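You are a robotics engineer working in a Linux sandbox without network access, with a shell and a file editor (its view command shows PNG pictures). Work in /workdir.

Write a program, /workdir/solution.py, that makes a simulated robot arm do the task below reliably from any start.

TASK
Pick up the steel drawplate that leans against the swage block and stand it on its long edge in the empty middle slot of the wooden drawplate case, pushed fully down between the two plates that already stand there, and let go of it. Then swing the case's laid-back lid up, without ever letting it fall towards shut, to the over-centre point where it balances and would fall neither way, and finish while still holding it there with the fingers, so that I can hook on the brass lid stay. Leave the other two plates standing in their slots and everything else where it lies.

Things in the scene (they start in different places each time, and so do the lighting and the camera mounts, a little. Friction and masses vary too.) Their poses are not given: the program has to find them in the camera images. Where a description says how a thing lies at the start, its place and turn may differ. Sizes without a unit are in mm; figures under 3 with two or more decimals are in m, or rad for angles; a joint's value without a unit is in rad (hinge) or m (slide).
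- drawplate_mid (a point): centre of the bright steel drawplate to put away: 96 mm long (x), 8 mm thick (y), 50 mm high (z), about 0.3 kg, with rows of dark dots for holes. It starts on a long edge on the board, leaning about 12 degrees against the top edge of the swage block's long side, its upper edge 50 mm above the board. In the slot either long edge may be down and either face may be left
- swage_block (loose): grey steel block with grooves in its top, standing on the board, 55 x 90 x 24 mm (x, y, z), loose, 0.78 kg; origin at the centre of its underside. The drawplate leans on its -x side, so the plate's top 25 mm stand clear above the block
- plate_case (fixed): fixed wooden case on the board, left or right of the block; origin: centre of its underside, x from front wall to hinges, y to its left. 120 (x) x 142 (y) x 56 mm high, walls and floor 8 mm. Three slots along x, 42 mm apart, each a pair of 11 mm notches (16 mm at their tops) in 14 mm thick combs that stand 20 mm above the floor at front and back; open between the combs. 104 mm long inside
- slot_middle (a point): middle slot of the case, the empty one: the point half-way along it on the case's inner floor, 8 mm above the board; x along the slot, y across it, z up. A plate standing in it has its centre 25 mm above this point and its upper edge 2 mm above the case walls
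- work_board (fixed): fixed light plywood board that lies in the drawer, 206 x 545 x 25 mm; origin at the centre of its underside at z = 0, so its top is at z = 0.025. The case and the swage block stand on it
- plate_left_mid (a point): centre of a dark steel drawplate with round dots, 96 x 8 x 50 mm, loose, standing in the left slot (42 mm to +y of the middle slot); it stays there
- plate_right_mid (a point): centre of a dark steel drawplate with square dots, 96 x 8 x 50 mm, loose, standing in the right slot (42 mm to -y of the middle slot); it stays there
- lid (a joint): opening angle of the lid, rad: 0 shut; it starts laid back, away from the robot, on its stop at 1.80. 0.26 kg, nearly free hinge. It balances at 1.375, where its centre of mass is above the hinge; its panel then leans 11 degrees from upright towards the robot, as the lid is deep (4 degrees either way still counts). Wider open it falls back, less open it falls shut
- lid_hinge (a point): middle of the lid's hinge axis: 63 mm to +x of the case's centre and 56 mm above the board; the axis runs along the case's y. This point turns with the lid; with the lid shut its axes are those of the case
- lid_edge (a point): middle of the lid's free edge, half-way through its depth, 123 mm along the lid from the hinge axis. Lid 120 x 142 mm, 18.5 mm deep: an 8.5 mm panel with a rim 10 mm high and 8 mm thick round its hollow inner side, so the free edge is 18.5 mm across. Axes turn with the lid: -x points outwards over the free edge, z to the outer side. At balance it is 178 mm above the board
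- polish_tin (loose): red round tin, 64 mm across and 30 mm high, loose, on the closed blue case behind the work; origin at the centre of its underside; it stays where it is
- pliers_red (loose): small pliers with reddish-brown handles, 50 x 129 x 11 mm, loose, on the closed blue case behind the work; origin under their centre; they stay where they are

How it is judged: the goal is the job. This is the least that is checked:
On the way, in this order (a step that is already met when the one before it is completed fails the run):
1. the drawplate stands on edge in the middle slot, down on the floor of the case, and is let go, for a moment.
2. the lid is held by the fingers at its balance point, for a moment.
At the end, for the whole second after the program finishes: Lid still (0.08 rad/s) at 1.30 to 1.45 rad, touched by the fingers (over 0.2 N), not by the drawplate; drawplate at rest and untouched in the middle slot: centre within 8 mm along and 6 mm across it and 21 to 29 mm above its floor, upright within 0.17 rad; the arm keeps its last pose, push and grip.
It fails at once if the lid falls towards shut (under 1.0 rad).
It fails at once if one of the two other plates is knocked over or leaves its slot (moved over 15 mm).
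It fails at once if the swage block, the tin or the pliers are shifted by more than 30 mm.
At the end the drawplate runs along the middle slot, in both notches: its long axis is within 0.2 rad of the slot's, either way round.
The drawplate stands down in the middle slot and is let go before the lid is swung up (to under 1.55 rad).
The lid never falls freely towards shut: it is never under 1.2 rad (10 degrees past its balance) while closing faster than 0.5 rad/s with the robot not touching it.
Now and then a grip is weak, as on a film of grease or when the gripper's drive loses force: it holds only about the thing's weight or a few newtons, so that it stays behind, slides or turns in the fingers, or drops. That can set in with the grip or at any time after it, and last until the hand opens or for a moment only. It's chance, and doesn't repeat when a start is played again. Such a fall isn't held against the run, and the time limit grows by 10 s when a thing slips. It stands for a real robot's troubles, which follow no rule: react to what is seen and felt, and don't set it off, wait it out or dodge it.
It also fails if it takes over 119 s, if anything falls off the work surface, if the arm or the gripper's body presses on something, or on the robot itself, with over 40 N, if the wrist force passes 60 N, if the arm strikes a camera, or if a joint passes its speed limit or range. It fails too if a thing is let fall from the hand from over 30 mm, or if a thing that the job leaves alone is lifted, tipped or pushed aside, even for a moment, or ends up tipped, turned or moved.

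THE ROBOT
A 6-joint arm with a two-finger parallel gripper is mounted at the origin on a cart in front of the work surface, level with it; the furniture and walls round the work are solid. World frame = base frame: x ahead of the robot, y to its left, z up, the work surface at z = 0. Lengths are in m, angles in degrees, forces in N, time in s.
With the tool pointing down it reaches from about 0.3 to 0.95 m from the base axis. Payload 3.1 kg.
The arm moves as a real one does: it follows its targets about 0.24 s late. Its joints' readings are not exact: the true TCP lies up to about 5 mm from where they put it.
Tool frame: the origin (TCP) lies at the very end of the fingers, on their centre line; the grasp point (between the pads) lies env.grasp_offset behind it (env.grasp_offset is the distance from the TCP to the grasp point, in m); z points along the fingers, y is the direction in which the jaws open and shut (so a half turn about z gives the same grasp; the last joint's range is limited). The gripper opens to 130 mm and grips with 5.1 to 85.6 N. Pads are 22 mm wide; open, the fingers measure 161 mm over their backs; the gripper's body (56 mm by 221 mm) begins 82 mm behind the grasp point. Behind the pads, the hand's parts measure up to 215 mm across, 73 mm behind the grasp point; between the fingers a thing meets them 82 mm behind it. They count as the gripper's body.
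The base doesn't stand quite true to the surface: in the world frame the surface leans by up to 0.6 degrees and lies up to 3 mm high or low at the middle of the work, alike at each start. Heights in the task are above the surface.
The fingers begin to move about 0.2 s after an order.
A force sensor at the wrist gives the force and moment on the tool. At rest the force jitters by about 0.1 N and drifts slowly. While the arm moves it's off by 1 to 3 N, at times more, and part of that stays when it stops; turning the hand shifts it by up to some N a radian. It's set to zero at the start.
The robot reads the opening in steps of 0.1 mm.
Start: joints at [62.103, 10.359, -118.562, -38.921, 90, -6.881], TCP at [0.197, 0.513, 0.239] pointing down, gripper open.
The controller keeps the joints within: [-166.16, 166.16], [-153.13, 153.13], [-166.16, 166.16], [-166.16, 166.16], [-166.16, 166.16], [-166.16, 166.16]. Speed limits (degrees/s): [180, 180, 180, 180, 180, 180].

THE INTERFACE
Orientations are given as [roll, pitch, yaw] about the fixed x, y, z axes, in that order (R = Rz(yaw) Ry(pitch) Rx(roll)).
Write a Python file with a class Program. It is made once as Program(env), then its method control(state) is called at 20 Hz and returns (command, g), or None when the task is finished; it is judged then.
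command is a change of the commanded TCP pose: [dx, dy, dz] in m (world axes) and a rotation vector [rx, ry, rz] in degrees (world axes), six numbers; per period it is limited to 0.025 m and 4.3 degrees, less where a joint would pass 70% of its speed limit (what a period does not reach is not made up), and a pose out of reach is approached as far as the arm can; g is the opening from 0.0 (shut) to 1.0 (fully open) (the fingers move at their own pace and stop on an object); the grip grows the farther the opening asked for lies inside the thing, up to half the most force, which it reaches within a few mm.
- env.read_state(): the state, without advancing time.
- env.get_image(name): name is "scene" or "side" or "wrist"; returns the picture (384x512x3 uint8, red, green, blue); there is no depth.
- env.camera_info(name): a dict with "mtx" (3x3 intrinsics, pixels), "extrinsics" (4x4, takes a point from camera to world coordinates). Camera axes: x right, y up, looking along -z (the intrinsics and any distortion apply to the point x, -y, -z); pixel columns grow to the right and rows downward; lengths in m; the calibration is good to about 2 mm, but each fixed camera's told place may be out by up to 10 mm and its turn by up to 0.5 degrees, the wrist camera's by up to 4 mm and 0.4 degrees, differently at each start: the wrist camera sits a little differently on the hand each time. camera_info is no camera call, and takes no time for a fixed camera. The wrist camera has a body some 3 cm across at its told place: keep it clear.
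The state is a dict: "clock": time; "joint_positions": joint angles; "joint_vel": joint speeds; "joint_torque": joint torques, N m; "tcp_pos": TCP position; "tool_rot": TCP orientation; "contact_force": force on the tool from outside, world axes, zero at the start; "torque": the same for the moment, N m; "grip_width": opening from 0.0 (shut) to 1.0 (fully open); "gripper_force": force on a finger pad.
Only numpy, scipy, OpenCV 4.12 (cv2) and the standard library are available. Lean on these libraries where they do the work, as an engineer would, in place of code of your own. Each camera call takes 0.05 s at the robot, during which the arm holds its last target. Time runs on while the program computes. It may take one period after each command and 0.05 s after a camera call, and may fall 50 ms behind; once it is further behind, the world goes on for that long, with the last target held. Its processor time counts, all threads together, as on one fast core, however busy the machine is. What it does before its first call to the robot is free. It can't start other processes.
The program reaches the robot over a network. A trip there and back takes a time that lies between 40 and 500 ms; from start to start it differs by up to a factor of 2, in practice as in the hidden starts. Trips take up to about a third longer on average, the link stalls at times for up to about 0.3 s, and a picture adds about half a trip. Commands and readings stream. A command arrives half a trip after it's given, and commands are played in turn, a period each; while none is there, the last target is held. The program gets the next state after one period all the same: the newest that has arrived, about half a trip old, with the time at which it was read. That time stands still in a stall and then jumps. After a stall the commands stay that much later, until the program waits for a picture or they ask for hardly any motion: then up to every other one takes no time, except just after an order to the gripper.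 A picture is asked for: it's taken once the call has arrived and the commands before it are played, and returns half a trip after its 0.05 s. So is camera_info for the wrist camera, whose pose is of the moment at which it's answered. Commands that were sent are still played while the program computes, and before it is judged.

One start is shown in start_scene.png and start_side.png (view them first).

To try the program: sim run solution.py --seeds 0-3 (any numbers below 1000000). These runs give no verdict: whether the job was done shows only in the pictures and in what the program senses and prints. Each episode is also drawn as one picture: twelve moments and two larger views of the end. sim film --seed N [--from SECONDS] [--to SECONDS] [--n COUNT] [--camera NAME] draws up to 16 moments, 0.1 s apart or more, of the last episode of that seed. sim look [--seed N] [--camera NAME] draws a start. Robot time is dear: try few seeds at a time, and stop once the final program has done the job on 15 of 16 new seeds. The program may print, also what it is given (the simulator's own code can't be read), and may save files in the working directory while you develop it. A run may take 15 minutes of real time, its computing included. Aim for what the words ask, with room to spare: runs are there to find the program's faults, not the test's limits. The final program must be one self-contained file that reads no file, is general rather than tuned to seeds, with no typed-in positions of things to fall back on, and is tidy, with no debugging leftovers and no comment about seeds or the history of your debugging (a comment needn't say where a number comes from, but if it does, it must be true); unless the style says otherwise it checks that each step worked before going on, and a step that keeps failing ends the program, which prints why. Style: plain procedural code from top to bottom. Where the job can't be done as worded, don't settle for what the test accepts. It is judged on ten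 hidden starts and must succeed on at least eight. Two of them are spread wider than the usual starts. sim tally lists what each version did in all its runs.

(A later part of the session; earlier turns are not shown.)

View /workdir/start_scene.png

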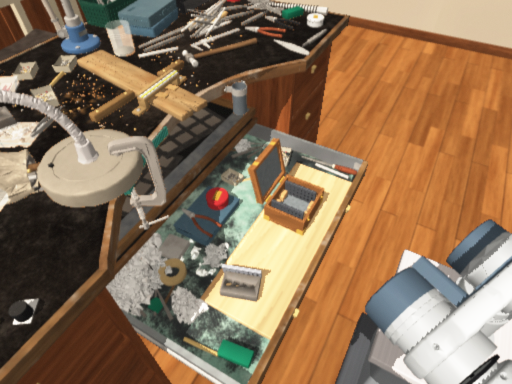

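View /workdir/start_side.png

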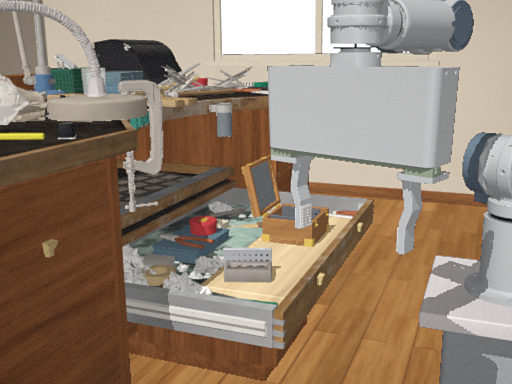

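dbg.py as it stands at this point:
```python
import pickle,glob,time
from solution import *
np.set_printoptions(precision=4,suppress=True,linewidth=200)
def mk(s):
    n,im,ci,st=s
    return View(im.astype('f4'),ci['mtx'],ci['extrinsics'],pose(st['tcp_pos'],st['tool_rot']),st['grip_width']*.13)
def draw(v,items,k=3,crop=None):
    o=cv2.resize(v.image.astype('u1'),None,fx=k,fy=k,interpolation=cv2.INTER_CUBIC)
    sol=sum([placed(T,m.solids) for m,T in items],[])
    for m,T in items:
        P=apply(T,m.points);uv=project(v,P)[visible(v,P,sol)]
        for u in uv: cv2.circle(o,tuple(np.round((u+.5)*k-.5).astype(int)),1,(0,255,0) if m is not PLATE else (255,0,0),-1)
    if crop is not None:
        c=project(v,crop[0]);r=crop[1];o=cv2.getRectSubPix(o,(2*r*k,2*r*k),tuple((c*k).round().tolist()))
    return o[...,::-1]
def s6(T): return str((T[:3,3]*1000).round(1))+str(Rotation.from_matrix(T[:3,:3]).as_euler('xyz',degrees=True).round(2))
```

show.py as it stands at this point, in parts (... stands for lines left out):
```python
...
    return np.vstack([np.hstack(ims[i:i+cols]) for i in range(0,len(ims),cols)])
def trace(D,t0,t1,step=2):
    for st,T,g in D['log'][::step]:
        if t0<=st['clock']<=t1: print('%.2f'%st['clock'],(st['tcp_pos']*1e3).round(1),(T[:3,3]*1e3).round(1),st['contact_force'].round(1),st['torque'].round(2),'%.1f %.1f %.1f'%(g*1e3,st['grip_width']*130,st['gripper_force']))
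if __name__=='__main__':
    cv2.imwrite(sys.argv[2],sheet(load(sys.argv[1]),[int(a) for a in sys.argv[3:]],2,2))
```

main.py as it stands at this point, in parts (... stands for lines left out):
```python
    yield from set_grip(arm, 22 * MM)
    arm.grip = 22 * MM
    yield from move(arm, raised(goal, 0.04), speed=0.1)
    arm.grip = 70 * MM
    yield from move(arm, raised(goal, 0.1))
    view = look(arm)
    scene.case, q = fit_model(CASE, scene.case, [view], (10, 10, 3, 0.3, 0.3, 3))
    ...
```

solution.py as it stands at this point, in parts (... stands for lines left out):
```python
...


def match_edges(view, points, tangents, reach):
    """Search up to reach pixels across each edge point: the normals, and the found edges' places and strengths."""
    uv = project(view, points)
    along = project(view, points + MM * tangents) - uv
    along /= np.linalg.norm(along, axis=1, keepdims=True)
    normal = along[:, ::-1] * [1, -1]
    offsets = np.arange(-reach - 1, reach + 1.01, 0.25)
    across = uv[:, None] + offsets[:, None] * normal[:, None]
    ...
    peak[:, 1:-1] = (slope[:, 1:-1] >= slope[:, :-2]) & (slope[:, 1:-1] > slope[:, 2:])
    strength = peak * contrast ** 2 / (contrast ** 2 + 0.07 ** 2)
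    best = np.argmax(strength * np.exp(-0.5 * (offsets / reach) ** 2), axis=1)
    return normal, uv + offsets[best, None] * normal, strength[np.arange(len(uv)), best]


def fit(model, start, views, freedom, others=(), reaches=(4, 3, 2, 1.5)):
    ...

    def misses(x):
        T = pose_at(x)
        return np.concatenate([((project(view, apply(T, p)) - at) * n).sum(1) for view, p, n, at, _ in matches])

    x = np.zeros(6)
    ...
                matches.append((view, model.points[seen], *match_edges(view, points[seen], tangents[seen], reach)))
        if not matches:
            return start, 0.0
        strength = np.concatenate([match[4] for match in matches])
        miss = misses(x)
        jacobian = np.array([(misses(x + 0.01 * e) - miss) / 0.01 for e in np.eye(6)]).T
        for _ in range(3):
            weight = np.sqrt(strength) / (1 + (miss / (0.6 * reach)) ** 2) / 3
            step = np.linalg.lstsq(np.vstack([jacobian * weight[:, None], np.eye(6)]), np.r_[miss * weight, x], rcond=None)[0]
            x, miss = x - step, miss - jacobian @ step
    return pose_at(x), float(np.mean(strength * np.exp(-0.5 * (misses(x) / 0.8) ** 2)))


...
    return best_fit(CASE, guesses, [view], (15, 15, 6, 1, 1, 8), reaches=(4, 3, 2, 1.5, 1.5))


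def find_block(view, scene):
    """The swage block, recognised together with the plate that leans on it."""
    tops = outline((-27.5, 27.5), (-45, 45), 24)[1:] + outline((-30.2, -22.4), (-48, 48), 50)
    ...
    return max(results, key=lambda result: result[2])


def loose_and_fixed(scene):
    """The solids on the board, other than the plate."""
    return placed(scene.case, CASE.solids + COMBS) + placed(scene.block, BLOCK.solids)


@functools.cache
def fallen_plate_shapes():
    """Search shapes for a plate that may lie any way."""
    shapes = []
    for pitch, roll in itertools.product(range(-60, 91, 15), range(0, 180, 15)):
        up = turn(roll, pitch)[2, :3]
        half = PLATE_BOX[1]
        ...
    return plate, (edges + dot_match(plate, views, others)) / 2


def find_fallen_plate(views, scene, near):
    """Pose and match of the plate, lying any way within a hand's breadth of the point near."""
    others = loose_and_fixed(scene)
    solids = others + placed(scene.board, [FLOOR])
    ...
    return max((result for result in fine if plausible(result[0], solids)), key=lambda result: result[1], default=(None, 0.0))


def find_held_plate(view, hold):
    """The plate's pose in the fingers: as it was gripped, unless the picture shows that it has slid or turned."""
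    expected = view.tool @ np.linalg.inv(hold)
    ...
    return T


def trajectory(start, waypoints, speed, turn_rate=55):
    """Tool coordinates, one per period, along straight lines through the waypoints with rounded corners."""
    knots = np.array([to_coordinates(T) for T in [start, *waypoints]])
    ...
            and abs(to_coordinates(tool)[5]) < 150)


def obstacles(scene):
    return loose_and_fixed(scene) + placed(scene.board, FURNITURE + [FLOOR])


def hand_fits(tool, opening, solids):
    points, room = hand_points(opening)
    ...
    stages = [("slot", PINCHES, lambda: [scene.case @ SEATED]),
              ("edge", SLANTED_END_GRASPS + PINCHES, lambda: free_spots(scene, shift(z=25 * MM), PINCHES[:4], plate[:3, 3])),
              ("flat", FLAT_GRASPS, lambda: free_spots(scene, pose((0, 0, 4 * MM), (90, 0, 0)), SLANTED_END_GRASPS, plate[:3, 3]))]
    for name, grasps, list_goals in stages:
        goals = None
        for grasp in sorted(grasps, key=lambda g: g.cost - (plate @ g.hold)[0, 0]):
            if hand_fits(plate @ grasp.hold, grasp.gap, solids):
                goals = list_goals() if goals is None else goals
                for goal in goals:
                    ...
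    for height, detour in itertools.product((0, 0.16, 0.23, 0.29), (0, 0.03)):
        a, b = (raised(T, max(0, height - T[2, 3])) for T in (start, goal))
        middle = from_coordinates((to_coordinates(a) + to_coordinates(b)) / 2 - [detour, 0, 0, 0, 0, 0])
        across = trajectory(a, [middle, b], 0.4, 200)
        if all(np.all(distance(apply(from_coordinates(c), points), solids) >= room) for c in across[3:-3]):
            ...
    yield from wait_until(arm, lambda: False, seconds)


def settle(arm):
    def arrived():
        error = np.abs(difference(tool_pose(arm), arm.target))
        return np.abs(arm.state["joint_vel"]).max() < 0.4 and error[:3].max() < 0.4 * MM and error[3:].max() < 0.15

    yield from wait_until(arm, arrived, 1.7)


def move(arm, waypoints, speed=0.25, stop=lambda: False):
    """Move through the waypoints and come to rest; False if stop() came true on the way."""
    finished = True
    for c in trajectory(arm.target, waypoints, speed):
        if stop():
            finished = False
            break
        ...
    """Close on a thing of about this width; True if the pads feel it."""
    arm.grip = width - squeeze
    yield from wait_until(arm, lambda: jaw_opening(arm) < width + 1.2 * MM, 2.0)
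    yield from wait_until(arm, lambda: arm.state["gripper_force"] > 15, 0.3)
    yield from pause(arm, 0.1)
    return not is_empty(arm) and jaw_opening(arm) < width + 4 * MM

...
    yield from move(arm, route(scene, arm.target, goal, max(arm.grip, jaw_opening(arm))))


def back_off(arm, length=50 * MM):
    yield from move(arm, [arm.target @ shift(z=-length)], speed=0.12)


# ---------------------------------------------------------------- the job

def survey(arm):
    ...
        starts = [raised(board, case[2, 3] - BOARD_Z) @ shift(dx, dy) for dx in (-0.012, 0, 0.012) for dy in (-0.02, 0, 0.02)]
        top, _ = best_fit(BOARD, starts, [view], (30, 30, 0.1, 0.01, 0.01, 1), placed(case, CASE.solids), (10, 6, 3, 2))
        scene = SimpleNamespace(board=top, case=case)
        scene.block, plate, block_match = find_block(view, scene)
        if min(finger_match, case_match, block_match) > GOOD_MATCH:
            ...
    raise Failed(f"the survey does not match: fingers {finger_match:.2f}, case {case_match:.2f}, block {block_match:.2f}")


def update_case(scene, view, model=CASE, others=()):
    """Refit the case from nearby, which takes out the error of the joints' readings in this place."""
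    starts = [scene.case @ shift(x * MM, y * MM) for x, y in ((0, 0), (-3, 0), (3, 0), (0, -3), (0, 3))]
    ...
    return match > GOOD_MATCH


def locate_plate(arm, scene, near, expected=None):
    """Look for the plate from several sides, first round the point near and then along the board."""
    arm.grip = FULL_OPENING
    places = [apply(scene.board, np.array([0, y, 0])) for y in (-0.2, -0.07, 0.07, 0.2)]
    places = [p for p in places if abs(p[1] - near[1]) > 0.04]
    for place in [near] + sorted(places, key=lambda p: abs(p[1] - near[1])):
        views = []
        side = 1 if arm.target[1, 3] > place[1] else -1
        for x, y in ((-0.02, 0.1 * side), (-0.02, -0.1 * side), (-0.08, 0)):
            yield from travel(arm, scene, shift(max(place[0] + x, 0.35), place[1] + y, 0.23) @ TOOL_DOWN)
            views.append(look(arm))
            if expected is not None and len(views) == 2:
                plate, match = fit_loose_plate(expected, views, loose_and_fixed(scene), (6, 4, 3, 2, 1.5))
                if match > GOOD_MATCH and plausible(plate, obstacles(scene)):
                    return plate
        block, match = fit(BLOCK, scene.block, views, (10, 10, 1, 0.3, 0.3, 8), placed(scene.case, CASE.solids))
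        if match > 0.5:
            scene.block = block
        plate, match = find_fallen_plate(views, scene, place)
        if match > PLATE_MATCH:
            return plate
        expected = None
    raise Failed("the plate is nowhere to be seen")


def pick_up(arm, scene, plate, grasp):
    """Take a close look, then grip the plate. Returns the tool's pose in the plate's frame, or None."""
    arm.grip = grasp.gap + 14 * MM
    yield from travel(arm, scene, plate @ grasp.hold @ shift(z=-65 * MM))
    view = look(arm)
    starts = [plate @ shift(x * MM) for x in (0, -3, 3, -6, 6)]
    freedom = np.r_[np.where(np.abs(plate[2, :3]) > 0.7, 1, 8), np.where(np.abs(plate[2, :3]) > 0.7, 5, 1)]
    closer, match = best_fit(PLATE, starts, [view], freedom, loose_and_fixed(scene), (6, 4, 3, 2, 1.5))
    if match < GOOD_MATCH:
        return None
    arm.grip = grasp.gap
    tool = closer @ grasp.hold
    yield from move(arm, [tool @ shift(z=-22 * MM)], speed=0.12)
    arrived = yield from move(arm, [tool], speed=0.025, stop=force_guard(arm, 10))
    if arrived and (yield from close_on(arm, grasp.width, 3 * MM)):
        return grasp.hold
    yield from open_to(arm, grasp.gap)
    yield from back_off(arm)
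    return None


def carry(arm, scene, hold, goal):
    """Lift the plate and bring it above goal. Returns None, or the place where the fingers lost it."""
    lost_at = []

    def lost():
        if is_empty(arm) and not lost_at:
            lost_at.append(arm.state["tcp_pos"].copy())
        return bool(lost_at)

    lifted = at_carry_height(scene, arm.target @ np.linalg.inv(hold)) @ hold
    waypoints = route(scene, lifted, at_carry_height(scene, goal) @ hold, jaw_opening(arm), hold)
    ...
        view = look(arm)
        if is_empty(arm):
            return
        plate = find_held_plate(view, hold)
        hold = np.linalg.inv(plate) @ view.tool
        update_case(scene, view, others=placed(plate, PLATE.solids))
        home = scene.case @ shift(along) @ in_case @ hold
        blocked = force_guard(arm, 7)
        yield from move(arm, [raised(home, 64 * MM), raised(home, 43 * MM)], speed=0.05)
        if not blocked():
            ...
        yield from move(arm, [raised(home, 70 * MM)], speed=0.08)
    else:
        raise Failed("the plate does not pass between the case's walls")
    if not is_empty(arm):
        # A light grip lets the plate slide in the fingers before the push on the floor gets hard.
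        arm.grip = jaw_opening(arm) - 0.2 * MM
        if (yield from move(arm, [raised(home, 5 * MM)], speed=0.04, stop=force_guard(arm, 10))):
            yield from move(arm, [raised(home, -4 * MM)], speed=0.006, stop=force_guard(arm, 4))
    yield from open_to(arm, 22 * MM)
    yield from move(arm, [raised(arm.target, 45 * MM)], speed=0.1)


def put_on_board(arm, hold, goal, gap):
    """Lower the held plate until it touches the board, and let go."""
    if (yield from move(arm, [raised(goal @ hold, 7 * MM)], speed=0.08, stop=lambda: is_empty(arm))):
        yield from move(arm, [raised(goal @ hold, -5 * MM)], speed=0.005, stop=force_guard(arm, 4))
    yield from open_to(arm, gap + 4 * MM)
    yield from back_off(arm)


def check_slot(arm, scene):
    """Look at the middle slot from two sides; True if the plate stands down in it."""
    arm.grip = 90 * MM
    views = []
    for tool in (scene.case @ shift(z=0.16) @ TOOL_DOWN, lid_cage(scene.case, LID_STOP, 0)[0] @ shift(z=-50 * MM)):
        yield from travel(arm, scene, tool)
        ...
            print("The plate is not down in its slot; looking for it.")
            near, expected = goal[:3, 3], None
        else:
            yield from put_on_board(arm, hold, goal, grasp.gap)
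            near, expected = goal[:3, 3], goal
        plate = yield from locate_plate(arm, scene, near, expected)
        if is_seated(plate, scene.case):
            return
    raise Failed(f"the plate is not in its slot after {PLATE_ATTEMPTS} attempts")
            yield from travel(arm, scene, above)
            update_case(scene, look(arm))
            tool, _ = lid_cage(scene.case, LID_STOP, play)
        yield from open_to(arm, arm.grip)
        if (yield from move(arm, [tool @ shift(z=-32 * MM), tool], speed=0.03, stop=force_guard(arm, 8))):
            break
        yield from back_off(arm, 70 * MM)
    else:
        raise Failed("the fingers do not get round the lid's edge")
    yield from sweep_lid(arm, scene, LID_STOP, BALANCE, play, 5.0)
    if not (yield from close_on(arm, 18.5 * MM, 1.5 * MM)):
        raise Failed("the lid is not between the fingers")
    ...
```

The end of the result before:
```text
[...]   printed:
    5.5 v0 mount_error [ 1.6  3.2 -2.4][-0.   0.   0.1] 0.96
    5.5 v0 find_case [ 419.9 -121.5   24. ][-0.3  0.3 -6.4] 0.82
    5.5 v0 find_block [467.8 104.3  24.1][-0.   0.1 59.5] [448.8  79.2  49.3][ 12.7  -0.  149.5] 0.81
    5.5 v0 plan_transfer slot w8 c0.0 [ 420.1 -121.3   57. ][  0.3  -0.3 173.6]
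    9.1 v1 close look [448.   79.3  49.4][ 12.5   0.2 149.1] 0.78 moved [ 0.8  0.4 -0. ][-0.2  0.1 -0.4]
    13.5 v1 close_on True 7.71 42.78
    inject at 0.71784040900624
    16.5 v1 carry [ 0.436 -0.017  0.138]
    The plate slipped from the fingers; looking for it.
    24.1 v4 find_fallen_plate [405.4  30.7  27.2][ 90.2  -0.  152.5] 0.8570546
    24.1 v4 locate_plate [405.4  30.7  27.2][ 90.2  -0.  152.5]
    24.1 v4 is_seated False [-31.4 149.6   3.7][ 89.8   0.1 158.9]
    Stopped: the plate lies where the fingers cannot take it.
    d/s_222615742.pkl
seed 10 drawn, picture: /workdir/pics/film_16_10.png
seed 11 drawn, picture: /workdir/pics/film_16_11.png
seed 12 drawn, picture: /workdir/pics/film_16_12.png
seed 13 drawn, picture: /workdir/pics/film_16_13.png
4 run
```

```bash
cd /workdir; cat > show.py <<'E'
import sys
from dbg import *
def load(f):
    D=pickle.load(open(f,'rb'));D['views']=[View(v[0].astype('f4'),*v[1:]) for v in D['views']];return D
def sheet(D,sel=None,k=2,cols=2):
    ims=[]
    for i,v in enumerate(D['views']):
        if sel and i not in sel: continue
        items=[]
        for n,a,j,t in D['ev']:
            if n in('close look','find_held_plate') and j==i: items.append((PLATE,a[0]))
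            if n in('find_fallen_plate','locate_plate') and j-2<=i<=j and a[0] is not None: items.append((PLATE,a[0]))
            if n=='update_case' and j==i: items.append((RIM,a[1]))
        o=np.ascontiguousarray(draw(v,items,k)[:320*k]);cv2.putText(o,str(i),(5,25),0,1,(255,255,255),2);ims.append(o)
    while len(ims)%cols: ims.append(ims[0]*0)
    return np.vstack([np.hstack(ims[i:i+cols]) for i in range(0,len(ims),cols)])
def trace(D,t0,t1,step=2):
    for st,T,g in D['log'][::step]:
        if t0<=st['clock']<=t1: print('%.2f'%st['clock'],(st['tcp_pos']*1e3).round(1),(T[:3,3]*1e3).round(1),st['contact_force'].round(1),'%.1f %.1f %.1f'%(g*1e3,st['grip_width']*130,st['gripper_force']),'v%.1f'%abs(st['joint_vel']).max())
if __name__=='__main__':
    cv2.imwrite(sys.argv[2],sheet(load(sys.argv[1]),[int(a) for a in sys.argv[3:]],2,2))
E
python3 show.py d/s_222642002.pkl o.png 1 2 5 6; python3 -c "
from show import *
D=load('d/s_222642002.pkl');trace(D,31.5,54,5)"
```

View /workdir/o.png

View /workdir/pics/film_16_10.png

```text
31.88 [432.7  99.1 123. ] [431.8  99.4 117. ] [0.4 1.4 0.3] 19.0 33.0 0.0 v0.0
32.12 [432.7  99.1 123. ] [428.3 100.8  91. ] [0.4 1.4 0.2] 19.0 33.0 0.0 v0.0
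32.38 [432.6  99.1 123. ] [426.8 101.4  80. ] [0.5 1.3 0.2] 19.0 33.0 0.0 v0.0
32.58 [434.5  99.4 121.4] [426.8 101.4  80. ] [1.1 1.7 1. ] 19.0 23.5 0.0 v11.3
32.88 [430.8 100.8  98.2] [426.8 101.4  80. ] [ 0.8  1.3 -0.3] 19.0 19.0 0.0 v26.9
33.14 [428.2 101.6  83.8] [426.8 101.4  80. ] [0.7 1.4 0.1] 19.0 19.0 0.0 v8.5
33.39 [427.2 101.7  80.6] [426.8 101.4  80. ] [0.6 1.5 0.2] 19.0 19.0 0.0 v1.4
33.62 [427.  101.5  80.2] [426.8 101.4  78.7] [0.7 1.4 0.1] 19.0 19.0 0.0 v0.2
33.88 [426.9 101.3  80. ] [426.9 101.5  73.1] [0.9 1.2 0.1] 19.0 19.0 0.0 v0.1
34.14 [426.9 101.3  80. ] [426.9 101.6  66.8] [0.8 1.4 0.4] 19.0 19.0 0.0 v0.0
34.38 [426.9 101.3  78.9] [426.9 101.7  60.7] [0.8 1.3 0.6] 19.0 19.0 0.0 v3.2
34.64 [426.9 101.3  73.9] [426.9 101.8  58. ] [0.8 1.4 0.4] 19.0 19.0 0.0 v6.4
34.86 [426.9 101.3  68.7] [426.9 101.8  58. ] [0.6 1.2 0.2] 19.0 19.0 0.0 v6.9
35.12 [427.  101.3  62.2] [426.9 101.8  58. ] [ 0.9  1.  -0. ] 19.0 19.0 0.0 v5.9
35.39 [426.9 101.4  58.6] [426.9 101.8  58. ] [0.7 1.4 0.3] 19.0 19.0 0.0 v1.6
35.63 [426.9 101.7  58.1] [426.9 101.8  58. ] [0.7 1.2 0.2] 5.0 19.0 0.0 v0.2
35.89 [426.9 101.7  58. ] [426.9 101.8  58. ] [0.7 1.4 0.4] 5.0 19.0 0.0 v0.0
36.14 [426.9 101.7  58. ] [426.9 101.8  58. ] [0.7 1.5 0.3] 5.0 19.0 0.0 v0.0
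36.38 [426.9 101.7  58. ] [426.9 101.8  58. ] [0.7 1.4 0.3] 5.0 11.4 0.0 v0.0
36.64 [426.9 101.7  58. ] [426.9 101.8  66. ] [1.  0.7 0. ] 5.0 7.7 42.6 v0.0
36.89 [426.9 101.7  58. ] [426.9 101.8 102. ] [ 0.7  1.  -0.1] 5.0 7.7 42.6 v0.0
37.14 [426.9 101.7  58. ] [427.3  93.6 133.8] [ 0.7  0.7 -0. ] 5.0 7.7 42.6 v0.0
37.39 [424.4 101.6  62.7] [429.   57.6 137.8] [ 0.3  1.1 -4.1] 5.0 7.7 42.6 v19.7
37.64 [425.3 101.7  91.9] [430.9  17.7 137.8] [ 0.4  1.8 -3.7] 5.0 7.7 42.6 v39.9
37.88 [425.3  99.8 122.5] [432.9 -22.3 137.8] [ 0.5  2.2 -2.9] 5.0 7.7 42.6 v25.5
38.14 [426.7  69.7 134.7] [434.8 -62.2 137.8] [ 0.6  2.8 -3.1] 5.0 7.7 42.6 v28.6
38.39 [429.4  29.8 136.3] [ 436.7 -102.2  137.8] [ 0.6  1.8 -3.4] 5.0 7.7 42.6 v31.1
38.63 [430.9  -8.7 136.5] [ 438.7 -142.1  137.8] [ 0.   1.9 -2.7] 5.0 7.7 42.6 v31.0
38.89 [433.3 -50.3 137.5] [ 439.8 -165.5  137.8] [-0.2  1.2 -3.4] 5.0 7.7 42.6 v30.2
39.14 [435.3 -90.2 137.5] [ 439.8 -166.2  137.8] [ 0.4  1.1 -3.1] 5.0 7.7 42.6 v28.9
39.39 [ 437.4 -129.7  137.5] [ 439.8 -166.2  137.8] [-0.1  0.7 -3.6] 5.0 7.7 42.6 v25.8
39.64 [ 438.8 -157.2  137.5] [ 439.8 -166.2  137.8] [ 0.1  0.3 -2.9] 5.0 7.7 42.6 v9.0
39.89 [ 439.6 -164.7  137.7] [ 439.8 -166.2  137.8] [ 0.2  1.3 -3.3] 5.0 7.7 42.6 v1.1
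41.13 [ 439.9 -166.2  137.8] [ 439.1 -166.2  136.8] [ 0.1  1.2 -3.2] 5.0 7.7 42.6 v0.0
41.38 [ 439.9 -166.3  137.9] [ 434.9 -166.2  128.3] [ 0.2  1.4 -3. ] 5.0 7.7 42.6 v0.0
41.63 [ 439.9 -166.3  137.9] [ 434.3 -166.2  116. ] [ 0.1  1.4 -3. ] 5.0 7.7 42.6 v0.0
41.87 [ 439.8 -166.8  137.2] [ 434.3 -166.2  109.8] [ 0.6  1.2 -3. ] 5.0 7.7 42.6 v4.8
42.12 [ 436.3 -166.6  130.2] [ 434.3 -166.2  109.8] [ 0.4  1.5 -3.1] 5.0 7.7 42.6 v10.5
42.38 [ 434.6 -166.3  118.5] [ 434.3 -166.2  109.8] [ 0.1  1.3 -2.5] 5.0 7.7 42.6 v10.3
42.63 [ 434.4 -166.2  111.3] [ 434.3 -166.2  109.8] [ 0.2  1.1 -3.3] 5.0 7.7 42.6 v3.5
42.88 [ 434.4 -166.2  110.1] [ 434.3 -166.2  109.8] [ 0.4  1.2 -3.2] 5.0 7.7 42.6 v0.4
43.12 [ 434.4 -166.2  109.9] [ 434.3 -166.2  104.8] [ 0.3  1.3 -3. ] 7.5 7.7 42.6 v0.1
43.38 [ 434.4 -166.2  109.8] [ 434.3 -166.2   94.8] [ 0.4  1.2 -3. ] 7.5 7.7 42.6 v0.0
43.60 [ 434.4 -166.2  109.7] [ 434.3 -166.2   84.8] [ 0.2  1.  -3.1] 7.5 7.7 42.6 v0.6
43.88 [ 434.4 -166.2  106. ] [ 434.3 -166.2   75.1] [ 0.3  1.  -3.1] 7.5 7.9 16.8 v6.7
44.12 [ 434.4 -166.2   97.5] [ 434.3 -166.2   71.8] [ 0.1  1.3 -3.1] 7.5 7.9 16.8 v9.5
44.37 [ 434.4 -166.2   87.8] [ 434.3 -166.2   71.8] [ 0.4  0.8 -3.5] 7.5 7.9 16.8 v9.8
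44.62 [ 434.4 -166.2   77.8] [ 434.3 -166.2   71.8] [ 0.5  1.3 -2.9] 7.5 7.9 16.8 v8.1
44.88 [ 434.4 -166.2   72.8] [ 434.3 -166.2   71.8] [ 0.3  1.2 -3.2] 7.5 7.9 16.8 v2.2
45.12 [ 434.4 -166.2   72. ] [ 434.3 -166.2   71.7] [ 0.4  1.3 -3. ] 7.5 7.9 16.8 v0.2
45.38 [ 434.4 -166.2   71.8] [ 434.3 -166.2   70.7] [ 0.3  1.3 -3.2] 7.5 7.9 16.8 v0.0
45.62 [ 434.4 -166.2   71.8] [ 434.3 -166.2   69.2] [ 0.5  1.3 -3. ] 7.5 7.9 16.8 v0.0
45.88 [ 434.3 -166.2   71.7] [ 434.3 -166.2   67.7] [ 0.3  1.4 -3.1] 7.5 7.9 16.8 v0.4
46.12 [ 434.4 -166.2   71. ] [ 434.3 -166.2   66.2] [ 0.4  1.2 -3. ] 7.5 7.9 16.8 v1.1
46.38 [ 434.4 -166.1   69.6] [ 434.3 -166.2   64.7] [ 0.2  1.3 -3. ] 7.5 7.9 16.8 v1.4
46.63 [ 434.4 -166.2   68.1] [ 434.3 -166.2   63.3] [ 0.2  1.2 -3. ] 7.5 7.9 16.8 v1.5
46.88 [ 435.1 -166.6   67.4] [ 434.3 -166.2   62.8] [-1.   2.1  4.9] 7.5 7.9 16.2 v2.1
47.13 [ 436.3 -167.2   67.3] [ 434.3 -166.2   62.8] [-4.   3.3 16.5] 7.5 7.8 16.1 v2.1
47.36 [ 437.3 -167.8   67.3] [ 434.3 -166.2   62.8] [-5.5  3.9 24.2] 7.5 7.8 16.1 v1.7
47.63 [ 437.9 -168.2   67.2] [ 434.3 -166.2   62.8] [-7.6  4.6 29.4] 7.5 7.8 16.1 v0.2
47.88 [ 437.9 -168.2   67.2] [ 434.3 -166.2   62.8] [-7.6  4.6 29.7] 7.5 7.8 16.1 v0.0
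48.12 [ 437.9 -168.2   67.2] [ 434.3 -166.2   62.8] [-7.9  4.5 29.8] 7.5 7.8 16.1 v0.1
48.38 [ 437.9 -168.2   67.1] [ 434.3 -166.2   62.8] [-7.8  4.6 29.8] 7.5 7.8 16.1 v0.0
48.63 [ 437.9 -168.2   67.2] [ 434.3 -166.2   62.8] [-7.8  4.8 29.9] 22.0 7.8 16.1 v0.1
48.88 [ 437.9 -168.2   67.2] [ 434.3 -166.2   62.8] [-7.7  4.8 29.8] 22.0 7.8 16.1 v0.0
49.10 [ 437.9 -168.2   67.2] [ 434.3 -166.2   62.8] [-7.8  4.8 29.8] 22.0 7.8 16.1 v0.0
49.38 [ 435.6 -166.9   64.2] [ 434.3 -166.2   62.8] [0.5 1.2 0.3] 22.0 20.1 0.0 v0.8
49.63 [ 434.7 -166.4   63. ] [ 434.3 -166.2   75.3] [0.3 1.4 0.2] 22.0 22.0 0.0 v0.4
49.88 [ 434.4 -166.2   62.8] [ 434.3 -166.2   99.5] [0.4 1.4 0.3] 22.0 22.0 0.0 v0.1
50.13 [ 434.  -166.    62.5] [ 434.3 -166.2  107.8] [0.4 1.3 0.4] 22.0 22.0 0.0 v2.2
50.38 [ 432.6 -165.2   70. ] [ 434.3 -166.2  107.8] [ 0.6  1.1 -0.3] 22.0 22.0 0.0 v16.2
50.63 [ 433.5 -165.7   92.1] [ 434.3 -166.2  107.8] [0.3 1.5 1.1] 22.0 22.0 0.0 v19.1
50.88 [ 434. -166.  105.] [ 434.3 -166.2  107.8] [0.7 1.5 0.5] 22.0 22.0 0.0 v5.3
51.13 [ 434.2 -166.1  107.3] [ 434.3 -166.2  107.8] [ 0.2  1.2 -0. ] 22.0 22.0 0.0 v0.7
51.38 [ 434.3 -166.1  107.7] [ 436.3 -166.6  128.5] [0.1 1.2 0.2] 90.0 22.0 0.0 v0.1
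51.62 [ 434.3 -166.2  107.8] [ 441.  -167.6  177.3] [0.2 1.2 0.2] 90.0 22.0 0.0 v0.0
51.88 [ 434.3 -166.2  107.9] [ 441.7 -167.8  184.6] [0.4 1.2 0. ] 90.0 22.0 0.0 v2.0
52.13 [ 435.4 -167.   122.8] [ 441.7 -167.8  184.6] [ 0.6  1.1 -1.2] 90.0 56.8 0.0 v34.8
52.38 [ 440.5 -168.7  164.4] [ 441.7 -167.8  184.6] [0.2 0.7 1. ] 90.0 89.7 0.0 v31.6
52.62 [ 441.4 -168.5  181.8] [ 441.7 -167.8  184.6] [0.2 1.3 0.6] 90.0 89.9 0.0 v6.5
52.88 [ 441.5 -168.   184.1] [ 441.7 -167.8  184.6] [0.5 1.3 0.1] 90.0 90.1 0.0 v0.7
```

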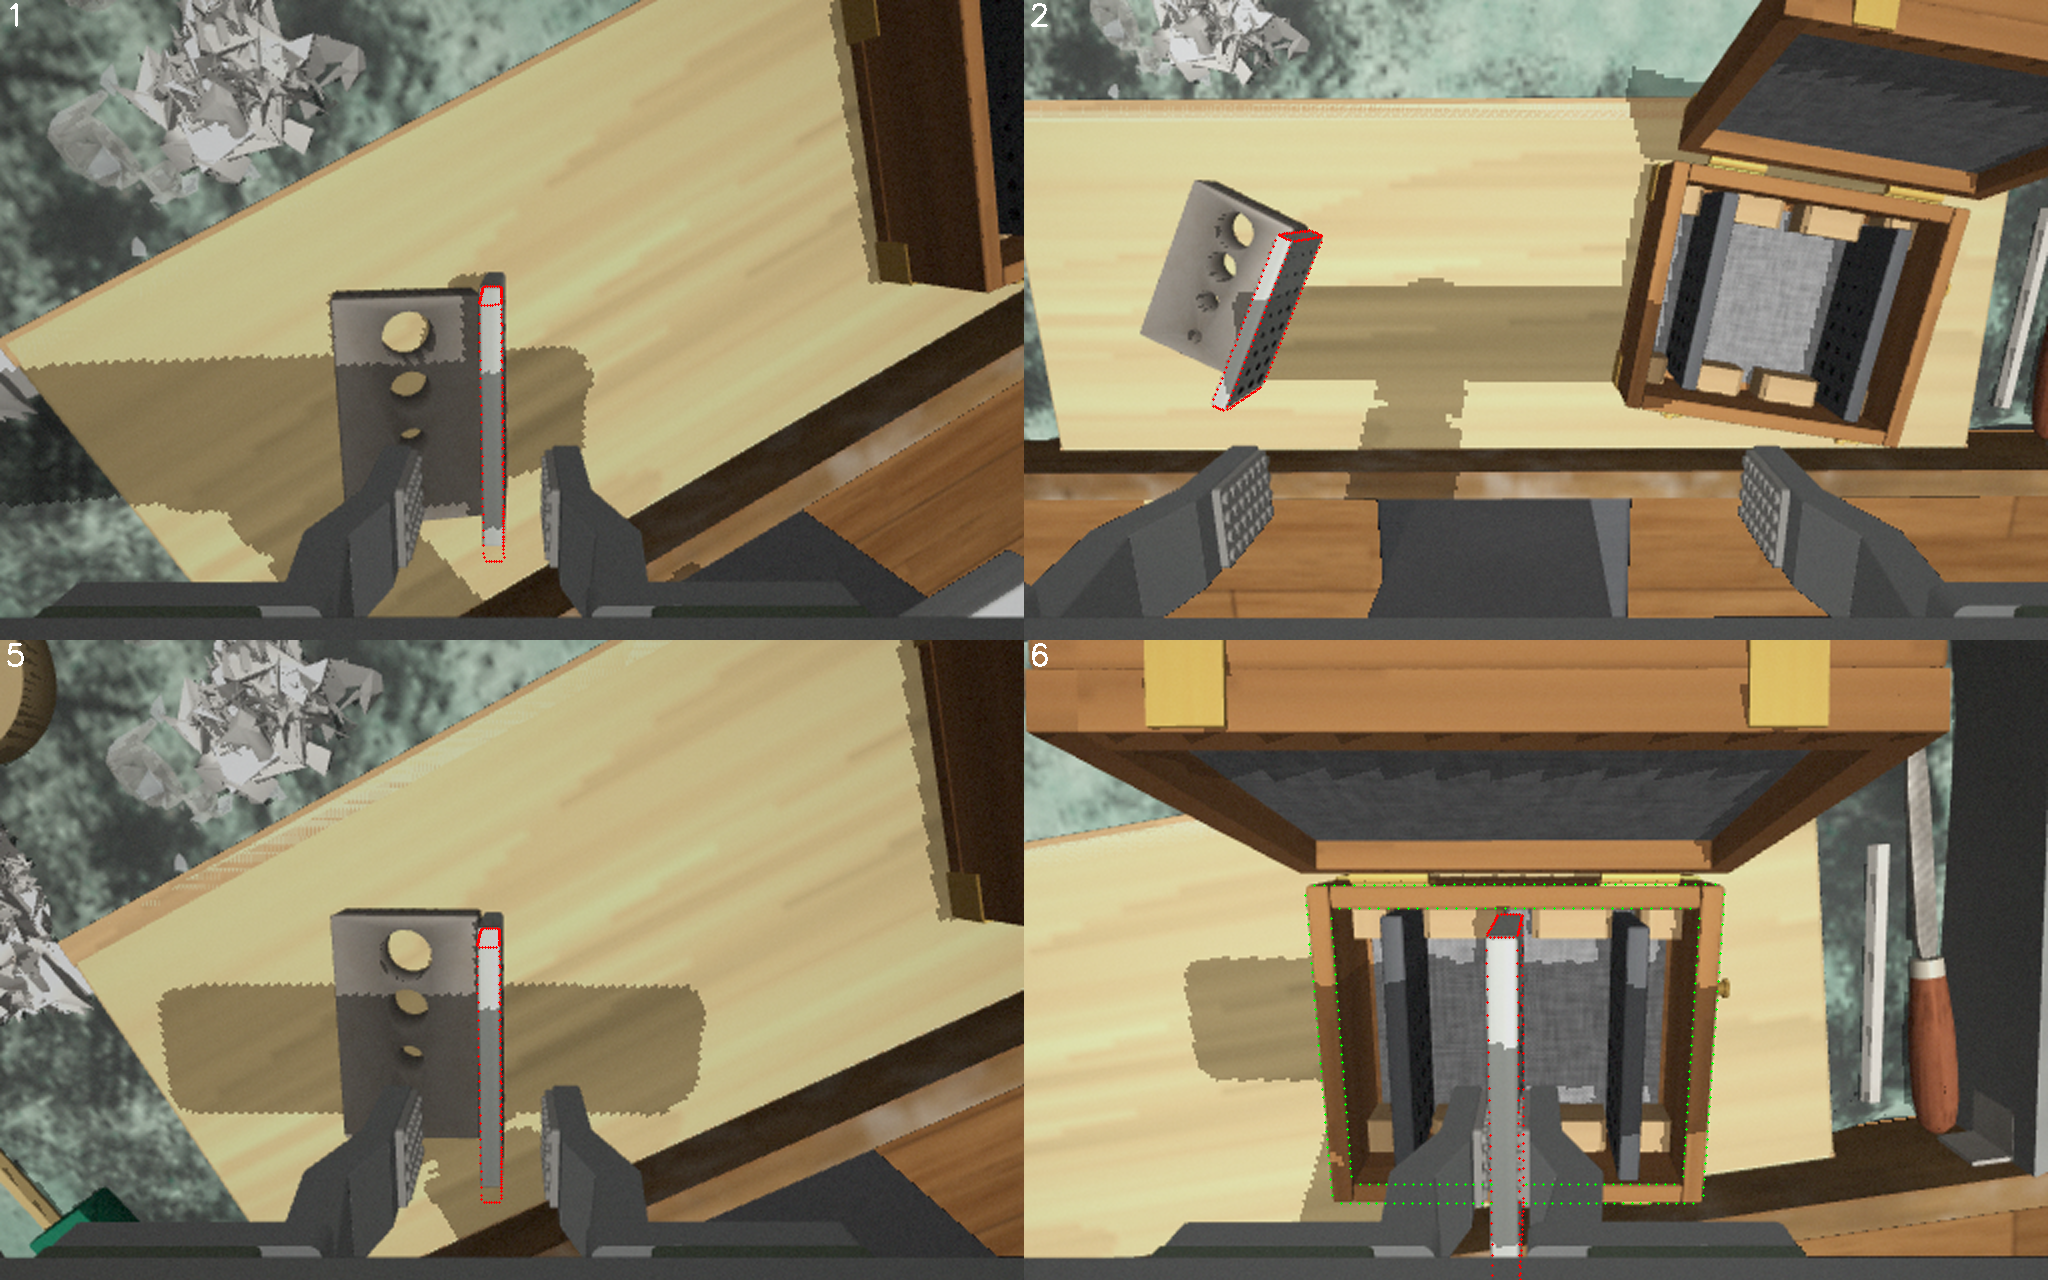

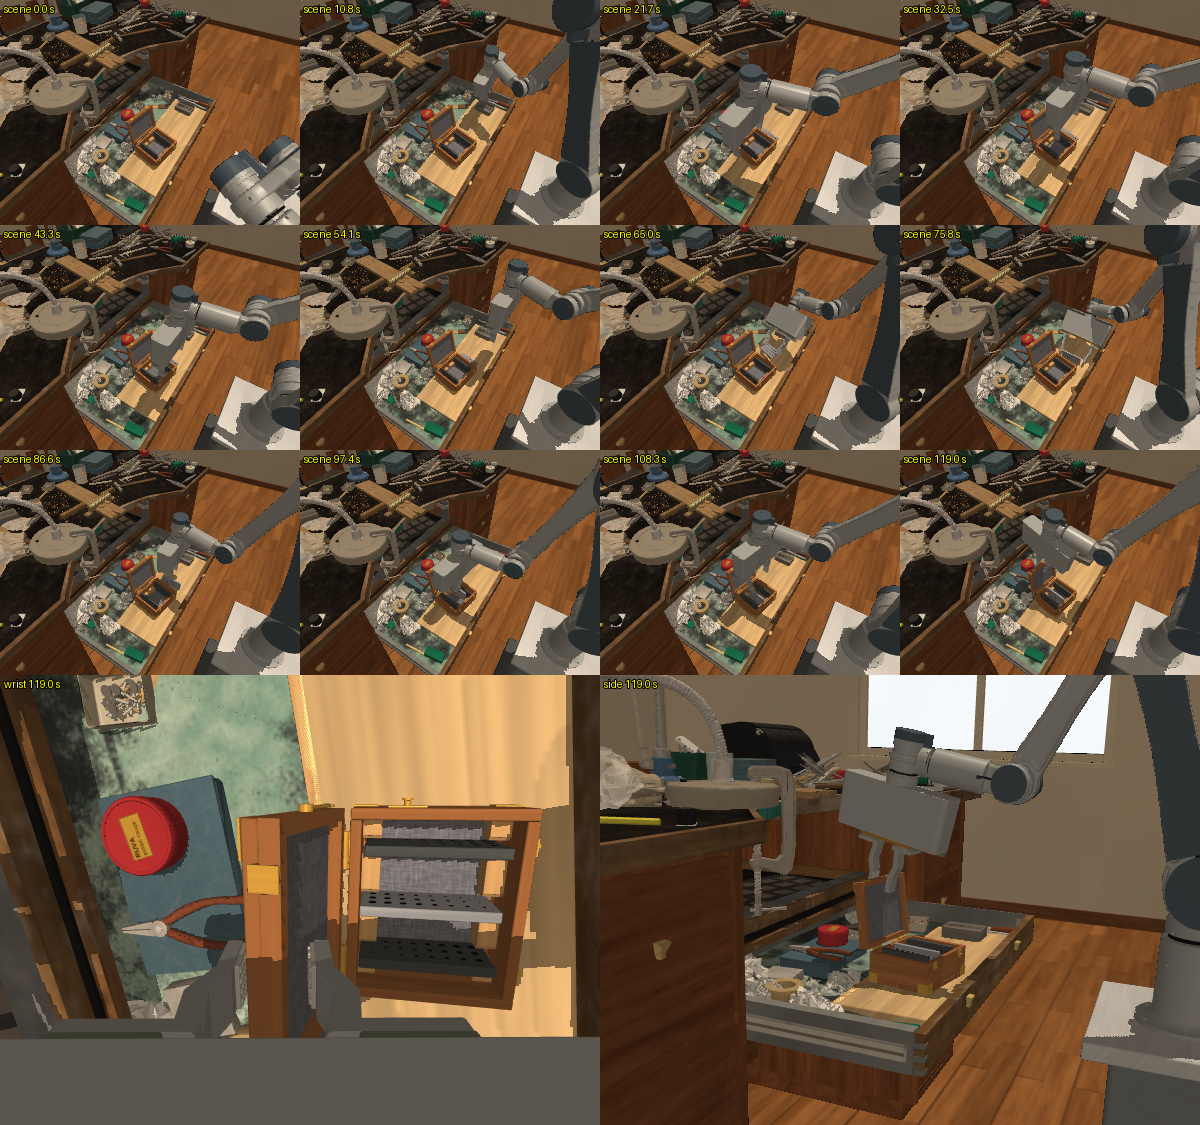

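```bash
cd /workdir; cat > ed.py <<'E'
import re
s=open('solution.py').read()
def rep(a,b):
    global s
    assert s.count(a)>=1,a
    s=s.replace(a,b)
def func(name,new):
    global s
    m=re.search(r'^(@functools.cache\n)?def %s\(.*?(?=^\n\n)'%name,s,re.S|re.M);assert m,name
    s=s[:m.start()]+new.strip('\n')+'\n'+s[m.end():]
def save(): open('solution.py','w').write(s)
E
python3 - <<'E'
from ed import *
rep('''the normals, and the found edges' places and strengths."""''','''the normals, the found edges' places and
    strengths, and a weight that is low for edges seen end-on."""''')
rep('''    along /= np.linalg.norm(along, axis=1, keepdims=True)
''','''    length = np.linalg.norm(along, axis=1)
    along /= length[:, None]
''')
rep("strength[np.arange(len(uv)), best]\n","strength[np.arange(len(uv)), best], np.minimum(length / np.percentile(length, 80), 1)\n")
rep("for view, p, n, at, _ in matches","for view, p, n, at, _, _ in matches")
rep("        strength = np.concatenate([match[4] for match in matches])\n","        strength, share = (np.concatenate([match[k] for match in matches]) for k in (4, 5))\n")
rep("np.sqrt(strength) /","np.sqrt(strength * share) /")
rep("float(np.mean(strength * np.exp(-0.5 * (misses(x) / 0.8) ** 2)))","float(np.average(strength * np.exp(-0.5 * (misses(x) / 0.8) ** 2), weights=share))")
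func('find_fallen_plate','''
def most_dotted_place(views, scene):
    cell = 3 * MM
    xs, ys = (np.arange(c - size / 2, c + size / 2, cell) for c, size in zip(scene.board[:2, 3], BOARD_SIZE))
    dots = [view._replace(image=dot_map(view.image)) for view in views]
    layers = [sum(plan_view(view, xs, ys, scene.board[2, 3] + z) for view in dots) for z in np.arange(8, 70, 10) * MM]
    density = np.max([cv2.GaussianBlur(layer, (0, 0), 25 * MM / cell, borderType=cv2.BORDER_CONSTANT) for layer in layers], axis=0)
    i, j = np.unravel_index(density.argmax(), density.shape)
    return np.array([xs[i], ys[j]])


def find_fallen_plate(views, scene, near):
    """Pose and match of the plate, lying any way within a few cm of the place near."""
    others = things_on_board(scene)
    centre = np.r_[near[:2], scene.board[2, 3] + 42 * MM]
    guesses = search(views, fallen_plate_shapes(), centre, (0.045, 0.045, 0.039), 3 * MM, dot_map, 40, obstacles(scene)[:-len(FURNITURE)])
    rough = sorted((fit_loose_plate(T, views, others, (4, 2.5)) for T in guesses), key=lambda result: -result[1])
    fine = [fit_loose_plate(T @ shift(x * MM), views, others) for T, _ in rough[:6] for x in (0, -6, 6)]
    return max((result for result in fine if plausible(result[0], scene)), key=lambda result: result[1], default=(None, 0.0))
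''')
rep('obstacles(scene)[:-len(FURNITURE)]','supports(scene)')
rep('loose_and_fixed','things_on_board')
func('plausible','''
def plausible(plate, scene):
    """Whether a plate in this pose rests on something and passes through nothing."""
    return -3.5 * MM < distance(apply(plate, PLATE_SURFACE), supports(scene)).min() < 5 * MM
''')
rep('''placed(scene.block, BLOCK.solids)


@functools''','''placed(scene.block, BLOCK.solids)


def supports(scene):
    return things_on_board(scene) + placed(scene.board, [FLOOR])


@functools''')
func('obstacles','''
def obstacles(scene):
    return supports(scene) + placed(scene.board, FURNITURE)
''')
func('hand_fits','''
def hand_fits(tool, opening, solids, slack=0.0):
    points, room = hand_points(opening)
    return reachable(tool) and np.all(distance(apply(tool, points), solids) >= room - slack)
''')
rep('''    for name, grasps, list_goals in stages:''','''    for (name, grasps, list_goals), slack in itertools.product(stages, (0, 2.5 * MM)):''')
rep("if hand_fits(plate @ grasp.hold, grasp.gap, solids):","if hand_fits(plate @ grasp.hold, grasp.gap, solids, slack):")
func('trajectory','''
def trajectory(start, waypoints, speed, turn_rate=68):
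    """Tool coordinates, one per period, along straight lines through the waypoints with rounded corners.
    speed is one number, or one for each leg."""
    knots = np.array([to_coordinates(T) for T in [start, *waypoints]])
    legs = np.diff(knots, axis=0)
    times = np.maximum(np.linalg.norm(legs[:, :3], axis=1) / speed, np.linalg.norm(legs[:, 3:], axis=1) / turn_rate)
    times = np.r_[0, np.cumsum(times + 1e-6)]
    ticks = np.arange(-4 * PERIOD, times[-1] + 6 * PERIOD, PERIOD)
    return np.array([np.convolve(np.interp(ticks, times, k), np.ones(6) / 6, "valid") for k in knots.T]).T
''')
func('settle','''
def settle(arm):
    """Wait until the readings show the arm at its target, or at rest for longer than they can lag."""
    def still():
        return np.abs(arm.state["joint_vel"]).max() < 0.6

    def arrived():
        error = np.abs(difference(tool_pose(arm), arm.target))
        return still() and error[:3].max() < 0.5 * MM and error[3:].max() < 0.2

    yield from wait_until(arm, arrived, 1.2)
    yield from wait_until(arm, still, 0.8)
''')
func('open_to','''
def let_go(arm, width, retreat):
    """Open the fingers to width and draw the hand back by the world vector retreat."""
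    arm.grip = width
    yield from pause(arm, 0.5)
    for c in trajectory(arm.target, [shift(*retreat) @ arm.target], 0.12):
        yield from step_to(arm, from_coordinates(c))
''')
rep('''def back_off(arm, length=50 * MM):
    yield from move(arm, [arm.target @ shift(z=-length)], speed=0.12)


''','')
func('locate_plate','''
def locate_plate(arm, scene, near, expected=None):
    """Look for the plate from several sides, first round the place near and then along the board."""
    arm.grip = FULL_OPENING
    places = [apply(scene.board, np.array([0, y, 0])) for y in (-0.14, 0.14)]
    for place in [near] + sorted(places, key=lambda p: abs(p[1] - near[1])):
        views = []
        side = 1 if arm.target[1, 3] > place[1] else -1
        for x, y in ((-0.01, 0.1 * side), (-0.07, 0), (-0.01, -0.1 * side)):
            yield from travel(arm, scene, shift(np.clip(place[0] + x, 0.36, 0.46), place[1] + y, 0.235) @ TOOL_DOWN)
            views.append(look(arm))
            if expected is not None and len(views) > 1:
                plate, match = fit_loose_plate(expected, views, things_on_board(scene), (6, 4, 3, 2, 1.5))
                if match > 0.7 and plausible(plate, scene):
                    return plate
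        block, match = fit(BLOCK, scene.block, views, (10, 10, 1, 0.3, 0.3, 8), placed(scene.case, CASE.solids))
        if match > GOOD_MATCH:
            scene.block = block
        for centre in (most_dotted_place(views, scene), place):
            plate, match = find_fallen_plate(views, scene, centre)
            if match > PLATE_MATCH:
                return plate
    raise Failed("the plate is nowhere to be seen")
''')
func('pick_up','''
def pick_up(arm, scene, plate, grasp):
    """Take a close look, then grip the plate. Returns the tool's pose in the plate's frame, or None."""
    arm.grip = min(grasp.gap + 14 * MM, FULL_OPENING)
    yield from travel(arm, scene, plate @ grasp.hold @ shift(z=-65 * MM))
    view = look(arm)
    upright_axis = np.abs(plate[2, :3]) > 0.7
    freedom = np.r_[np.where(upright_axis, 1, 8), np.where(upright_axis, 5, 1)]
    across = plate[:3, 1 if upright_axis[2] else 2]
    starts = [shift(*(y * MM * across)) @ plate @ shift(x * MM) for x in (0, -3, 3) for y in (0, -4, 4)]
    plate, match = best_fit(PLATE, starts, [view], freedom, things_on_board(scene))
    if match < GOOD_MATCH:
        return None
    arm.grip = grasp.gap
    tool = plate @ grasp.hold
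    touched = force_guard(arm, 8)
    yield from move(arm, [tool @ shift(z=-25 * MM), tool @ shift(z=-12 * MM)], speed=(0.12, 0.05))
    if not touched():
        yield from move(arm, [tool], speed=0.015, stop=touched)
    if touched():
        yield from move(arm, [tool_pose(arm) @ shift(z=-1 * MM)], speed=0.02)
    if np.linalg.norm(difference(arm.target, tool)[:3]) < 5 * MM:
        for _ in range(2):
            if (yield from close_on(arm, grasp.width, 3 * MM)) and arm.state["gripper_force"] > 15:
                return np.linalg.inv(plate) @ arm.target
            arm.grip = grasp.gap
            yield from wait_until(arm, lambda: jaw_opening(arm) > grasp.gap - MM, 2.0)
    yield from let_go(arm, grasp.gap, -50 * MM * tool[:3, 2])
    return None
''')
rep('''arm.state["gripper_force"] > 15, 0.3)
    yield from pause(arm, 0.1)''','''arm.state["gripper_force"] > 15, 0.6)
    yield from pause(arm, 0.1)''')
rep('''    if not is_empty(arm):
        # A light grip lets the plate slide in the fingers before the push on the floor gets hard.
        arm.grip = jaw_opening(arm) - 0.2 * MM
        if (yield from move(arm, [raised(home, 5 * MM)], speed=0.04, stop=force_guard(arm, 10))):
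            yield from move(arm, [raised(home, -4 * MM)], speed=0.006, stop=force_guard(arm, 4))
    yield from open_to(arm, 22 * MM)
    yield from move(arm, [raised(arm.target, 45 * MM)], speed=0.1)
''','''    # A light grip lets the plate slide in the fingers before a push gets hard. The first stop is just below
    # the top of a seated plate, where fingers that had lost it would land on it.
    arm.grip = 7.7 * MM
    plate_top = scene.case[2, 3] + 58 * MM - home[2, 3]
    for height, speed in ((plate_top - 2.5 * MM, 0.04), (-2 * MM, 0.02), (-5 * MM, 0.01)):
        if is_empty(arm) or blocked():
            break
        yield from move(arm, [raised(home, height)], speed)
    yield from let_go(arm, 22 * MM, (0, 0, 45 * MM))
''')
rep("blocked = force_guard(arm, 7)","blocked = force_guard(arm, 5)")
func('put_on_board','''
def put_on_board(arm, hold, goal, gap):
    """Lower the held plate until it touches the board, and let go. False if it slipped out on the way."""
    touched = force_guard(arm, 5)
    for height, speed in ((1 * MM, 0.07), (-2 * MM, 0.01), (-5 * MM, 0.01)):
        if touched() or not (yield from move(arm, [raised(goal @ hold, height)], speed, stop=lambda: is_empty(arm))):
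            break
    held = not is_empty(arm)
    yield from let_go(arm, gap + 4 * MM, -55 * MM * arm.target[:3, 2])
    return held
''')
rep('''        else:
            yield from put_on_board(arm, hold, goal, grasp.gap)
            near, expected = goal[:3, 3], goal
''','''        elif (yield from put_on_board(arm, hold, goal, grasp.gap)):
            plate = goal
            continue
        else:
            print("The plate slipped from the fingers; looking for it.")
            near, expected = goal[:3, 3], goal
''')
rep('''        yield from open_to(arm, arm.grip)
''','''        yield from wait_until(arm, lambda: abs(jaw_opening(arm) - arm.grip) < MM, 2.0)
''')
rep("        yield from back_off(arm, 70 * MM)\n","        yield from let_go(arm, arm.grip, -70 * MM * tool[:3, 2])\n")
rep('''[tool @ shift(z=-32 * MM), tool], speed=0.03,''','''[tool @ shift(z=-30 * MM), tool], speed=(0.08, 0.025),''')
rep("    arm.grip = 90 * MM\n","    arm.grip = 70 * MM\n")
rep("BALANCE, play, 5.0)","BALANCE, play, 4.5)")
save()
E
cat > t15.py <<'E'
from show import *
for f in sys.argv[1:]:
    D=load(f);V=D['views'];print(f)
    for i,sc,a in D.get('loc',[]):
        vs=V[i:i+3];t=time.time()
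        if len(vs)<3: continue
        c=most_dotted_place(vs,sc);p,q=find_fallen_plate(vs,sc,c);print(' ',c,p is not None and s6(p),p is not None and s6(np.linalg.inv(sc.case)@p),round(q,2),round(time.time()-t,1))
        t=time.time()
        try: n,g,goal=plan_transfer(sc,p);print('   ',n,g.width,to_coordinates(p@g.hold),to_coordinates(goal@g.hold),time.time()-t)
        except Exception as e: print(e,time.time()-t)
    last=None
    for n,a,j,t in D['ev']:
        if n=='find_block': last=a[1];B=a[0]
        if n=='locate_plate': last=a[0]
        if n=='close look':
            print('  close',[(s6(np.linalg.inv(last)@T),round(q,2)) for T,q in [fit(PLATE,last@shift(x*MM),[V[j]],(8,8,1,1,1,5),placed(B,BLOCK.solids)) for x in(0,-6,6)]])
E
OMP_NUM_THREADS=1 python3 t15.py d/s_*
```

```text
d/s_222615742.pkl
  [0.3931 0.0402] [405.4  30.7  27.2][ 90.21   0.   152.55] [-31.4 149.6   3.8][ 89.82   0.18 158.93] 0.87 2.6
    edge 0.096 [  0.4078   0.0354   0.0325 -40.1168  20.8403  62.5442] [  0.4169   0.0358   0.0543 -44.9996  -0.1878 -89.7609] 0.1671898365020752
  close [('[ 0.7  0.3 -0.1][-0.28  0.08 -0.21]', 0.82), ('[-5.6  0.3 -0. ][-0.28 -0.01 -0.2 ]', 0.71), ('[ 7.7  0.2 -0. ][-0.33  0.09 -0.02]', 0.78)]
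d/s_222641252.pkl
  [ 0.4706 -0.1312] [ 464.1 -145.4   50. ][  0.98  -0.4  173.02] [ 104.4 -248.9   26.5][   0.37    0.09 -173.8 ] 0.91 2.3
    slot 0.008 [ 0.4642 -0.1453  0.059  -0.9211  0.5127 -6.9774] [  0.4194   0.1209   0.0635  -0.5405   0.5604 -13.1838] 0.0044515132904052734
  close [('[ 0.8 -0.1  0. ][-0.46 -0.13  0.08]', 0.84), ('[-5.2 -0.1  0. ][-0.41  0.02  0.02]', 0.77), ('[ 7.8 -0.1  0. ][-0.44 -0.02  0.12]', 0.8)]
  close [('[-0.2 -0.6 -0.1][-0.52  0.07  0.02]', 0.89), ('[-6.1 -0.6 -0. ][-0.54  0.    0.02]', 0.77), ('[ 7.  -0.6 -0. ][-0.54 -0.02  0.12]', 0.8)]
d/s_222642002.pkl
  [0.4457 0.1185] [432.3  99.3  49.2][ -0.    -0.38 153.59] [-48.7 261.1  24.6][ -0.07   0.13 162.56] 0.86 2.3
    slot 0.008 [  0.4324   0.0993   0.0582   0.1711   0.3386 -26.4135] [ 0.4398 -0.1662  0.0657  0.1667  0.4903 -8.9713] 0.004750251770019531
  close [('[-0.8  1.  -0.1][-0.58 -0.12  0.08]', 0.85), ('[-5.5  1.  -0. ][-0.6 -0.   0.1]', 0.72), ('[ 5.3  1.  -0. ][-0.66 -0.01  0.21]', 0.81)]
  close [('[-0.5  0.2 -0.1][-0.61  0.05 -0.08]', 0.84), ('[-5.6  0.2 -0. ][-0.61  0.   -0.09]', 0.72), ('[ 6.   0.2 -0. ][-0.72 -0.01  0.06]', 0.8)]
```

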